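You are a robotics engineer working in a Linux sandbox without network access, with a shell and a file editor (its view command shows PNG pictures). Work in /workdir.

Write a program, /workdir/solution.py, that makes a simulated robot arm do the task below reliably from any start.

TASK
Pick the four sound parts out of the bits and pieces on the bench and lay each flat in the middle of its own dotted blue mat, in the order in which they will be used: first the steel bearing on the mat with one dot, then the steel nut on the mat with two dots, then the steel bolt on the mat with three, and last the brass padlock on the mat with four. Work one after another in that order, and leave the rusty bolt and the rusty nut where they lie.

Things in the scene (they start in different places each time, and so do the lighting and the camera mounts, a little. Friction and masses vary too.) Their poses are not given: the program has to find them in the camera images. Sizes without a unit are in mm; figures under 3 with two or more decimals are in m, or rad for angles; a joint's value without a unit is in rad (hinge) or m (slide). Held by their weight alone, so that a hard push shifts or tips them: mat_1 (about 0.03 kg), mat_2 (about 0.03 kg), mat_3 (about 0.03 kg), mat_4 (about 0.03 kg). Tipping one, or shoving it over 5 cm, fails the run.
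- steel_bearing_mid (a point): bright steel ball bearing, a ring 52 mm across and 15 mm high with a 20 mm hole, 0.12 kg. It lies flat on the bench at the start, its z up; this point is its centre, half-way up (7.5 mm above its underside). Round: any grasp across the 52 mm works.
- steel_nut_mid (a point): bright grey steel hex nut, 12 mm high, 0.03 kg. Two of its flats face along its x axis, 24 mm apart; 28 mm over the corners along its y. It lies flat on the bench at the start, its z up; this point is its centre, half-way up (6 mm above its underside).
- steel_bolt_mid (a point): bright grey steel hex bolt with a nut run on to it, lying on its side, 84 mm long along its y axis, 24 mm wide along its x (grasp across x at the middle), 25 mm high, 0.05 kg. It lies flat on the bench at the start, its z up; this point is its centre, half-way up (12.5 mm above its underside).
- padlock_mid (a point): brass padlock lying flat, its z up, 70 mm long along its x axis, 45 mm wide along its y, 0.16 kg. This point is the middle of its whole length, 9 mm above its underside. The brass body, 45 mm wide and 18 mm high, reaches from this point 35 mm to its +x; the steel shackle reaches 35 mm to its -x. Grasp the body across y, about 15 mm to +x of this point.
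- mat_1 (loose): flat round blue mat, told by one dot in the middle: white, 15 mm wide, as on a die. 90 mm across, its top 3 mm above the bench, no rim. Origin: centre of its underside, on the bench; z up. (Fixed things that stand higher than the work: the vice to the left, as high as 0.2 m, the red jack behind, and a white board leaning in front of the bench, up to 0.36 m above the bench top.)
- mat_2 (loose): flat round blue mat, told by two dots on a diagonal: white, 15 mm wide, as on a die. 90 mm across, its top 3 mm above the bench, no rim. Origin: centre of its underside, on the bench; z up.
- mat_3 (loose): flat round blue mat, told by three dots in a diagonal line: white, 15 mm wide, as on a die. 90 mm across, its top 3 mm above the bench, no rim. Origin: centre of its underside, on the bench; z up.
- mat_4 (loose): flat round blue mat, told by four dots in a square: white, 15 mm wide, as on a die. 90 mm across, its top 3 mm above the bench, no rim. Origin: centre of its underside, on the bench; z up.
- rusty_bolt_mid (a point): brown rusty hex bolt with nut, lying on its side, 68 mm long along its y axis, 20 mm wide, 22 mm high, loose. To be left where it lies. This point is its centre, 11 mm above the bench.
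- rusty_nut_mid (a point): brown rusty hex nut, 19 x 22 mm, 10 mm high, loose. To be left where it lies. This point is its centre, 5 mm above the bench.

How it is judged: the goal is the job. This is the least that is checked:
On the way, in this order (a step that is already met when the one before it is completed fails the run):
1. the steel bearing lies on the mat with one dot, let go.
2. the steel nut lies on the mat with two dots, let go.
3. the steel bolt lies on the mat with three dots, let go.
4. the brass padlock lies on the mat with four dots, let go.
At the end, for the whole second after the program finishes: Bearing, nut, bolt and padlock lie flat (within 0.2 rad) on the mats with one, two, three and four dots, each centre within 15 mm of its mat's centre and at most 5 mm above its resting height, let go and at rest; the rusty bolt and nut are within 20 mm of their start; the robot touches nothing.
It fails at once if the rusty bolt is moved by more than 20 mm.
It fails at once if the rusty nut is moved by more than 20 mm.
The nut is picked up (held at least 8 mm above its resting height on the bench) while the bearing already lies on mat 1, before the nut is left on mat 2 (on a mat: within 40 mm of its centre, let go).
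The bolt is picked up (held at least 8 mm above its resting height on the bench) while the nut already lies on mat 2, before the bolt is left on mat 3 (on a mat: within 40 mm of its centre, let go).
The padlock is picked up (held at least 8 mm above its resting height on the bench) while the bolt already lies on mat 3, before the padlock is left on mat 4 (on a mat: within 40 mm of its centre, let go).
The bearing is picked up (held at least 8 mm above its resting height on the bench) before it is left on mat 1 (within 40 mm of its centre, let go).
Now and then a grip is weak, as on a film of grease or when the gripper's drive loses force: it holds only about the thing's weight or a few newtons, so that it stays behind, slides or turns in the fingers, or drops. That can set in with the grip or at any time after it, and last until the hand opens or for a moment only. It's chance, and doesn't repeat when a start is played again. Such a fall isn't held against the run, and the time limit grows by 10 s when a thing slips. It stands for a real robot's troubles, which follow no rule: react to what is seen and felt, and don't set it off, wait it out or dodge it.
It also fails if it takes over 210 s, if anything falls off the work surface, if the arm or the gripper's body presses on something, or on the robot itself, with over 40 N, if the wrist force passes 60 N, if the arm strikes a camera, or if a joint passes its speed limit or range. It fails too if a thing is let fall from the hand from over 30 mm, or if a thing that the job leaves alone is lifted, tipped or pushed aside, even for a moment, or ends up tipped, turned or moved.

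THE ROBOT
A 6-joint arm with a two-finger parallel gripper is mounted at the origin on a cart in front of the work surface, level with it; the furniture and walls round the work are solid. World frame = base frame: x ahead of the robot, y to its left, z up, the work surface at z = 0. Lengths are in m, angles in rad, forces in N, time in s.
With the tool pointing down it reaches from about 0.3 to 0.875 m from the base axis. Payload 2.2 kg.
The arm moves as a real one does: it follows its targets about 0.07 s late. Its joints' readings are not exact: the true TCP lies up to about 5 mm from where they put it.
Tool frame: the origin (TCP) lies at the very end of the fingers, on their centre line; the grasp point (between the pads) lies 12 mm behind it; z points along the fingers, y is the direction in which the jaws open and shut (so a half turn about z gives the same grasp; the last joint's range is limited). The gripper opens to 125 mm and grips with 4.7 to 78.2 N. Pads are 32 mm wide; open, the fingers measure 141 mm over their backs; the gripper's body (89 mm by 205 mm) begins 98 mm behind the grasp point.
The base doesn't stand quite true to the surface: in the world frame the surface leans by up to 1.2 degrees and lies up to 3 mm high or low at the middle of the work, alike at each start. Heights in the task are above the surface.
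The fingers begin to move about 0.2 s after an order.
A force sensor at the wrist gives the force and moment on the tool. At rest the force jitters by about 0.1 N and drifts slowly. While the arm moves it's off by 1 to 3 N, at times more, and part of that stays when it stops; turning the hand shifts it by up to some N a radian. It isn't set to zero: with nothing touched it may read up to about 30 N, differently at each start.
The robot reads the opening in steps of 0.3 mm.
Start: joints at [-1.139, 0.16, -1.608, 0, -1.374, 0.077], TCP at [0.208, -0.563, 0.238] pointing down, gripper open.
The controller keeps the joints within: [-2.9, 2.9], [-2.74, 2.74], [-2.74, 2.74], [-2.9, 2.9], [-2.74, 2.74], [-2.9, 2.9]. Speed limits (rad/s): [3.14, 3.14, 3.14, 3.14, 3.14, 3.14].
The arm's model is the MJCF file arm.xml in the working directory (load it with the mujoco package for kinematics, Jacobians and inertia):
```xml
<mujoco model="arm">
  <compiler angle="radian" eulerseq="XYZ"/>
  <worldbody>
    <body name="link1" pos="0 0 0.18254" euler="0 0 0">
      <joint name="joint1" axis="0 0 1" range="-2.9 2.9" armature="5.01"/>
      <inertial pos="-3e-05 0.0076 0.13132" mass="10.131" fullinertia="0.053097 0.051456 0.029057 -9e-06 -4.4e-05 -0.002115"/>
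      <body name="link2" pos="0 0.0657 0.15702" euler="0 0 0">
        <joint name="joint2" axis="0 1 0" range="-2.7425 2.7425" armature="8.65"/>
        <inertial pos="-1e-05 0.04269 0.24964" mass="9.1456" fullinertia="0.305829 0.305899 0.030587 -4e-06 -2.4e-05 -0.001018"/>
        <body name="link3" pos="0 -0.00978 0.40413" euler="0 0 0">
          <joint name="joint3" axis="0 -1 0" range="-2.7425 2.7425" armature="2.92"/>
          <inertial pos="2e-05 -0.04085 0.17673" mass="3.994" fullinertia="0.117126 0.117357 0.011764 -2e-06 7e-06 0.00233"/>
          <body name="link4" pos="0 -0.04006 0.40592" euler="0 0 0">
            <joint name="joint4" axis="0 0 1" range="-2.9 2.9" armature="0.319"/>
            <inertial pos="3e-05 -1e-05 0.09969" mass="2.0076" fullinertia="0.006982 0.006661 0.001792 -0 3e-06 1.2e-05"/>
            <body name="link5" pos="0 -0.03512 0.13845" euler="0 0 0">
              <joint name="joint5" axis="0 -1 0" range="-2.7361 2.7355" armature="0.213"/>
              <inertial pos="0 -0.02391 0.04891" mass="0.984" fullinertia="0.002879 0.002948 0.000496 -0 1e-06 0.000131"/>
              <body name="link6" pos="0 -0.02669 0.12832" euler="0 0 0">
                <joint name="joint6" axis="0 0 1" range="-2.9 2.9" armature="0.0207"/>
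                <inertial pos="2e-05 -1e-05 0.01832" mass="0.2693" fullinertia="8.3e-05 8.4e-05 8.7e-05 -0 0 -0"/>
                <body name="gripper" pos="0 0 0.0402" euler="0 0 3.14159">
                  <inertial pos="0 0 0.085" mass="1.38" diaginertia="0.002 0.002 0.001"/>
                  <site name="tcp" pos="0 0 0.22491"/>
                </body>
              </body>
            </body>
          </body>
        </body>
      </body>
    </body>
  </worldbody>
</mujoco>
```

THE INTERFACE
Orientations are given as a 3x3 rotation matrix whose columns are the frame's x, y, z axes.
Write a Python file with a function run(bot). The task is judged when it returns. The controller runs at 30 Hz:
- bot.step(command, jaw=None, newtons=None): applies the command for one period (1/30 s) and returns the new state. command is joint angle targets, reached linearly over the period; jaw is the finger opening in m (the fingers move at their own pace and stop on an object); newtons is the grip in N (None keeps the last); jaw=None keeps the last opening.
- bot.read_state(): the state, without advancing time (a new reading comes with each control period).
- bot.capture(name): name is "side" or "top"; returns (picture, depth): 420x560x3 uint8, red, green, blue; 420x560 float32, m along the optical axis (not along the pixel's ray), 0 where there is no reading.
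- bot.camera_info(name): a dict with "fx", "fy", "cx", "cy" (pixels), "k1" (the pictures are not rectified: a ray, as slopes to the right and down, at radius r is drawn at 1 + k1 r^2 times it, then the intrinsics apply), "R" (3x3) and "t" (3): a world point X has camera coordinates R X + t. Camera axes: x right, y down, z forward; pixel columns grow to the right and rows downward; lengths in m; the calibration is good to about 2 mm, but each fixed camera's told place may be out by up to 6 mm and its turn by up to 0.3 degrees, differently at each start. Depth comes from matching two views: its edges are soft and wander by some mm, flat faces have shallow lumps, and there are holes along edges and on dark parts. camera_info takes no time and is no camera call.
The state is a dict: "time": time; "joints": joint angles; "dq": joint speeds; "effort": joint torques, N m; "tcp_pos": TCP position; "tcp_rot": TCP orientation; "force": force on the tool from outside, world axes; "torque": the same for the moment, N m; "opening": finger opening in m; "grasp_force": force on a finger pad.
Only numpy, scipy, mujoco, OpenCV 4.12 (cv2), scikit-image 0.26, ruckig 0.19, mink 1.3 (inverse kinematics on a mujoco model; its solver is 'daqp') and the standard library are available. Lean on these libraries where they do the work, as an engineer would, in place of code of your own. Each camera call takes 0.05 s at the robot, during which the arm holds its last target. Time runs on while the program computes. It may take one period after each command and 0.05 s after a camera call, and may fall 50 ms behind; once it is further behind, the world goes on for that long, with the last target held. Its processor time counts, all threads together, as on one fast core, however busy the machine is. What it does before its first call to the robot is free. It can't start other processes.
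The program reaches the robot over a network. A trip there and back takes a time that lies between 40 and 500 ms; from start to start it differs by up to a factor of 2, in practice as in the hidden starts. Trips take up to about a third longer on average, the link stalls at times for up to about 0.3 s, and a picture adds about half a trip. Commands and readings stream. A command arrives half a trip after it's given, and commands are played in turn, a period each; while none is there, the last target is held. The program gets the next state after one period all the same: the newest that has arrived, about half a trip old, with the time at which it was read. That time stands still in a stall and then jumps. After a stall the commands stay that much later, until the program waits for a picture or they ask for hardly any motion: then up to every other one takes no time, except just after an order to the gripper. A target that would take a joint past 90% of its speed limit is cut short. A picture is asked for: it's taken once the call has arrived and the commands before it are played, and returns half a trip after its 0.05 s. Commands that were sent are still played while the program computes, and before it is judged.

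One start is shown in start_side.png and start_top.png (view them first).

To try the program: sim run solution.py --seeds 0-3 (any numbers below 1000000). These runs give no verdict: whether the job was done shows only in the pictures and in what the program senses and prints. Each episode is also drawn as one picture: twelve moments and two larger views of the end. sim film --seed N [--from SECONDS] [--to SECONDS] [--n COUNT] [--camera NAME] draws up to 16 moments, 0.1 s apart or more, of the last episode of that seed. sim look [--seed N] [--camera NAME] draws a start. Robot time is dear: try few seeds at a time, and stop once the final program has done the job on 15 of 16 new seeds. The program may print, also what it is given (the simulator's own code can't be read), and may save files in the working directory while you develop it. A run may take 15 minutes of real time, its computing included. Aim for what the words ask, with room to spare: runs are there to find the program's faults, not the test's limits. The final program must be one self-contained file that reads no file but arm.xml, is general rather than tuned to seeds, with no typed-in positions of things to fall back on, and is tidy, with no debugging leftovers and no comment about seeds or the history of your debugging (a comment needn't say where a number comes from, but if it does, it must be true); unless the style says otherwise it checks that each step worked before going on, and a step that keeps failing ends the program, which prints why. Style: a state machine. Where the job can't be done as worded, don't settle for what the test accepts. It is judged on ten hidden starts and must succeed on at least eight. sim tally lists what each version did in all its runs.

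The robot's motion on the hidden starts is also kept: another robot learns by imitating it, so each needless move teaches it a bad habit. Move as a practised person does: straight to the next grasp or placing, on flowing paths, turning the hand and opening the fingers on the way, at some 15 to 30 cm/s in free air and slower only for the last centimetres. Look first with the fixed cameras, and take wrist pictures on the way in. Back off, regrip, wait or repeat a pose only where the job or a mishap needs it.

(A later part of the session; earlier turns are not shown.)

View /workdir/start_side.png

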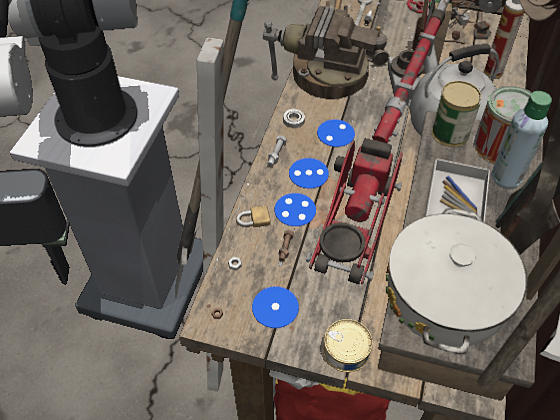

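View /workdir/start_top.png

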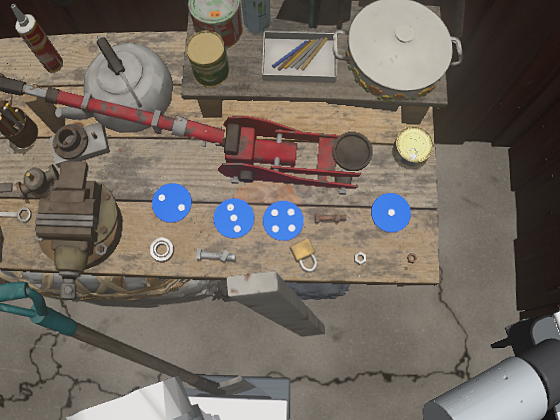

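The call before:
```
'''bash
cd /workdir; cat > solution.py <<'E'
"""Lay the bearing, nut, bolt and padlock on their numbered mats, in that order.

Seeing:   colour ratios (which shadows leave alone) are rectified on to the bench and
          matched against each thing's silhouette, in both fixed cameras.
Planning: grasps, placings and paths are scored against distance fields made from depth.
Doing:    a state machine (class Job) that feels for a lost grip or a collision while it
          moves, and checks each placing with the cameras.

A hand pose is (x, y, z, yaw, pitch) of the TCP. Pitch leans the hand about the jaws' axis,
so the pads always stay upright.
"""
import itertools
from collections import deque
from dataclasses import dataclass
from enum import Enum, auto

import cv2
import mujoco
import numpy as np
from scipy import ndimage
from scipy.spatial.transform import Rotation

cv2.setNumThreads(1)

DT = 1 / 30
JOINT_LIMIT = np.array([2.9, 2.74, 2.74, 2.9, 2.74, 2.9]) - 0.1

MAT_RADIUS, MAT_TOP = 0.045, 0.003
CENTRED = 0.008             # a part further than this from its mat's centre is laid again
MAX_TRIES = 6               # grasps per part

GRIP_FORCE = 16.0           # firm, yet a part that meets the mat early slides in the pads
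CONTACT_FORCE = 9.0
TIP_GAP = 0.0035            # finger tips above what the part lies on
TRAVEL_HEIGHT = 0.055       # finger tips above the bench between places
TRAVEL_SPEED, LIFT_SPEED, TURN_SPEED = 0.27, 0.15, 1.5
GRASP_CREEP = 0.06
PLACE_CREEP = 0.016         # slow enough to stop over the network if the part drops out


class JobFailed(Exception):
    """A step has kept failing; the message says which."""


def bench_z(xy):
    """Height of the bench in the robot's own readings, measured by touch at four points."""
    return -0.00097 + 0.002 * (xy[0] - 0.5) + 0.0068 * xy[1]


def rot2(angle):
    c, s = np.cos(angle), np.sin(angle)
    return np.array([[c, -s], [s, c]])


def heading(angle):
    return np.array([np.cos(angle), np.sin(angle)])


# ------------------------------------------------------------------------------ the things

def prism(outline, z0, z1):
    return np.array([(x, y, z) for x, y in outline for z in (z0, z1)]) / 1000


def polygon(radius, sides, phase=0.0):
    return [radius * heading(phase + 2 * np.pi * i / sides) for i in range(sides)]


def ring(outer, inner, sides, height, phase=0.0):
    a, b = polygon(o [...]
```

View /workdir/m.png

```text
data/p0_933.pkl 0.68 2.93 [1.0076, 1.0001] 
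      bol 0.87/0.9(0.33) pad 0.80/0.0(0.18) bea 0.83/0.7(0.17) nut 0.86/0.3(0.34) rus 0.80/0.4(0.33) rus 0.71/0.1(0.32)
      bol 0.85/1.3(0.36) pad 0.57/2.4(0.20) bea 0.79/1.1(0.24) nut 0.87/0.5(0.34) rus 0.77/0.7(0.33) rus 0.75/0.2(0.33)
     
data/p1_928.pkl 0.22 1.68 [0.9991, 1.0015] 
      bol 0.87/0.3(0.29) pad 0.83/0.2(0.17) bea 0.83/0.5(0.18) nut 0.82/0.6(0.41) rus 0.81/0.2(0.33) rus 0.66/0.7(0.35)
      bol 0.88/0.5(0.32) pad 0.66/0.4(0.21) bea 0.79/0.7(0.20) nut 0.76/0.8(0.32) rus 0.81/0.3(0.33) rus 0.75/1.0(0.31)
     
data/p2_929.pkl 0.28 1.41 [1.0041, 0.9959] 
      bol 0.86/0.6(0.27) pad 0.82/0.2(0.16) bea 0.81/0.6(0.32) nut 0.78/0.4(0.35) rus 0.81/0.8(0.38) rus 0.69/0.5(0.39)
      bol 0.87/0.9(0.29) pad 0.66/0.3(0.18) bea 0.75/0.8(0.23) nut 0.77/0.6(0.26) rus 0.82/1.2(0.32) rus 0.70/0.7(0.34)
     
data/p3_931.pkl 0.23 1.99 [1.0077, 1.0029] 
      bol 0.87/0.3(0.27) pad 0.81/0.0(0.17) bea 0.80/0.5(0.31) nut 0.77/0.6(0.39) rus 0.78/1.3(0.41) rus 0.74/0.5(0.33)
      bol 0.86/0.4(0.32) pad 0.59/0.6(0.19) bea 0.80/0.8(0.20) nut 0.79/1.0(0.35) rus 0.84/2.0(0.35) rus 0.80/0.7(0.32)
     
data/q1334.pkl 0.28 1.92 [0.9991, 1.0013] 
      bol 0.87/0.3(0.29) pad 0.83/0.2(0.17) bea 0.83/0.5(0.18) nut 0.82/0.6(0.41) rus 0.81/0.2(0.33) rus 0.66/0.7(0.35)
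      bol 0.88/0.5(0.32) pad 0.66/0.4(0.21) bea 0.78/0.7(0.20) nut 0.76/0.8(0.29) rus 0.81/0.3(0.33) rus 0.75/1.0(0.32)
     
data/q1335.pkl 0.34 2.54 [1.0077, 1.0027] 
      bol 0.87/0.3(0.27) pad 0.81/0.0(0.17) bea 0.80/0.5(0.31) nut 0.77/0.6(0.39) rus 0.78/1.3(0.41) rus 0.74/0.5(0.33)
      bol 0.86/0.4(0.32) pad 0.58/0.6(0.19) bea 0.80/0.8(0.21) nut 0.79/1.0(0.31) rus 0.83/2.0(0.33) rus 0.78/0.7(0.32)
     
data/q1369.pkl 0.21 1.99 [1.0035, 1.001] 
      bol 0.85/0.6(0.27) pad 0.77/0.0(0.17) bea 0.76/0.6(0.35) nut 0.81/0.7(0.38) rus 0.79/0.3(0.37) rus 0.78/0.0(0.32)
      bol 0.85/1.0(0.33) pad 0.54/0.4(0.22) bea 0.70/0.5(0.21) nut 0.81/1.0(0.27) rus 0.81/0.5(0.31) rus 0.77/0.0(0.28)
     
data/r1440.pkl 0.27 2.05 [1.0009, 0.9991] 
      bol 0.85/0.6(0.28) pad 0.81/0.4(0.25) bea 0.79/0.5(0.20) nut 0.74/0.2(0.38) rus 0.76/0.5(0.39) rus 0.75/0.4(0.34)
      bol 0.88/0.9(0.35) pad 0.64/0.5(0.21) bea 0.80/0.7(0.24) nut 0.82/0.3(0.30) rus 0.77/0.8(0.32) rus 0.76/0.6(0.26)
     
data/r1441.pkl 0.21 1.85 [1.0051, 1.0001] 
      bol 0.87/0.9(0.27) pad 0.82/0.0(0.17) bea 0.81/1.2(0.21) nut 0.76/0.8(0.39) rus 0.79/1.0(0.42) rus 0.71/0.7(0.36)
      bol 0.83/1.4(0.34) pad 0.54/1.4(0.19) bea 0.75/1.8(0.22) nut 0.78/0.7(0.36) rus 0.78/1.5(0.37) rus 0.74/1.1(0.34)
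     
data/r1443.pkl 0.24 1.75 [1.0036, 0.9982] 
      bol 0.85/0.5(0.30) pad 0.81/0.2(0.20) bea 0.84/0.3(0.19) nut 0.81/0.6(0.37) rus 0.75/0.6(0.44) rus 0.76/0.7(0.36)
      bol 0.84/0.8(0.33) pad 0.64/0.3(0.19) bea 0.79/0.5(0.22) nut 0.78/0.9(0.36) rus 0.73/1.0(0.34) rus 0.77/1.1(0.31)
     
data/r1445.pkl 0.21 1.60 [1.002, 1.003] 
      bol 0.88/0.1(0.26) pad 0.78/0.5(0.18) bea 0.77/0.4(0.26) nut 0.76/0.7(0.37) rus 0.79/0.7(0.42) rus 0.70/0.2(0.44)
      bol 0.85/0.1(0.30) pad 0.68/0.8(0.19) bea 0.81/0.6(0.19) nut 0.78/1.0(0.31) rus 0.83/1.0(0.34) rus 0.69/0.3(0.33)
     
data/r1472.pkl 0.20 1.87 [1.0019, 1.0086] 
      bol 0.86/0.3(0.26) pad 0.80/0.0(0.17) bea 0.82/1.0(0.30) nut 0.82/0.4(0.38) rus 0.80/1.1(0.33) rus 0.68/0.6(0.31)
      bol 0.77/0.5(0.35) pad 0.52/0.6(0.21) bea 0.65/1.5(0.23) nut 0.85/0.6(0.36) rus 0.82/1.7(0.38) rus 0.75/0.9(0.35)
     
data/r1476.pkl 0.27 2.15 [1.004, 1.0039] 
      bol 0.88/0.8(0.28) pad 0.79/0.0(0.18) bea 0.83/0.3(0.25) nut 0.87/0.4(0.39) rus 0.78/0.8(0.36) rus 0.72/0.5(0.40)
      bol 0.86/1.1(0.36) pad 0.57/1.9(0.22) bea 0.76/0.4(0.24) nut 0.89/0.6(0.35) rus 0.81/1.2(0.35) rus 0.77/0.8(0.34)
     
data/r1479.pkl 0.26 1.76 [0.9982, 1.0058] 
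      bol 0.86/0.7(0.32) pad 0.75/0.0(0.17) bea 0.76/0.7(0.33) nut 0.82/0.6(0.37) rus 0.77/1.0(0.38) rus 0.69/0.2(0.41)
      bol 0.82/1.0(0.32) pad 0.61/1.3(0.19) bea 0.71/1.0(0.21) nut 0.81/0.9(0.28) rus 0.79/1.5(0.37) rus 0.70/0.2(0.35)
     
data/r1482.pkl 0.26 1.93 [0.9998, 1.0019] 
      bol 0.86/0.5(0.27) pad 0.84/0.3(0.17) bea 0.83/0.1(0.35) nut 0.82/0.6(0.37) rus 0.77/0.5(0.39) rus 0.72/0.5(0.32)
      bol 0.85/0.7(0.32) pad 0.68/0.5(0.19) bea 0.84/0.2(0.23) nut 0.77/0.9(0.31) rus 0.85/0.8(0.28) rus 0.70/0.7(0.29)
```

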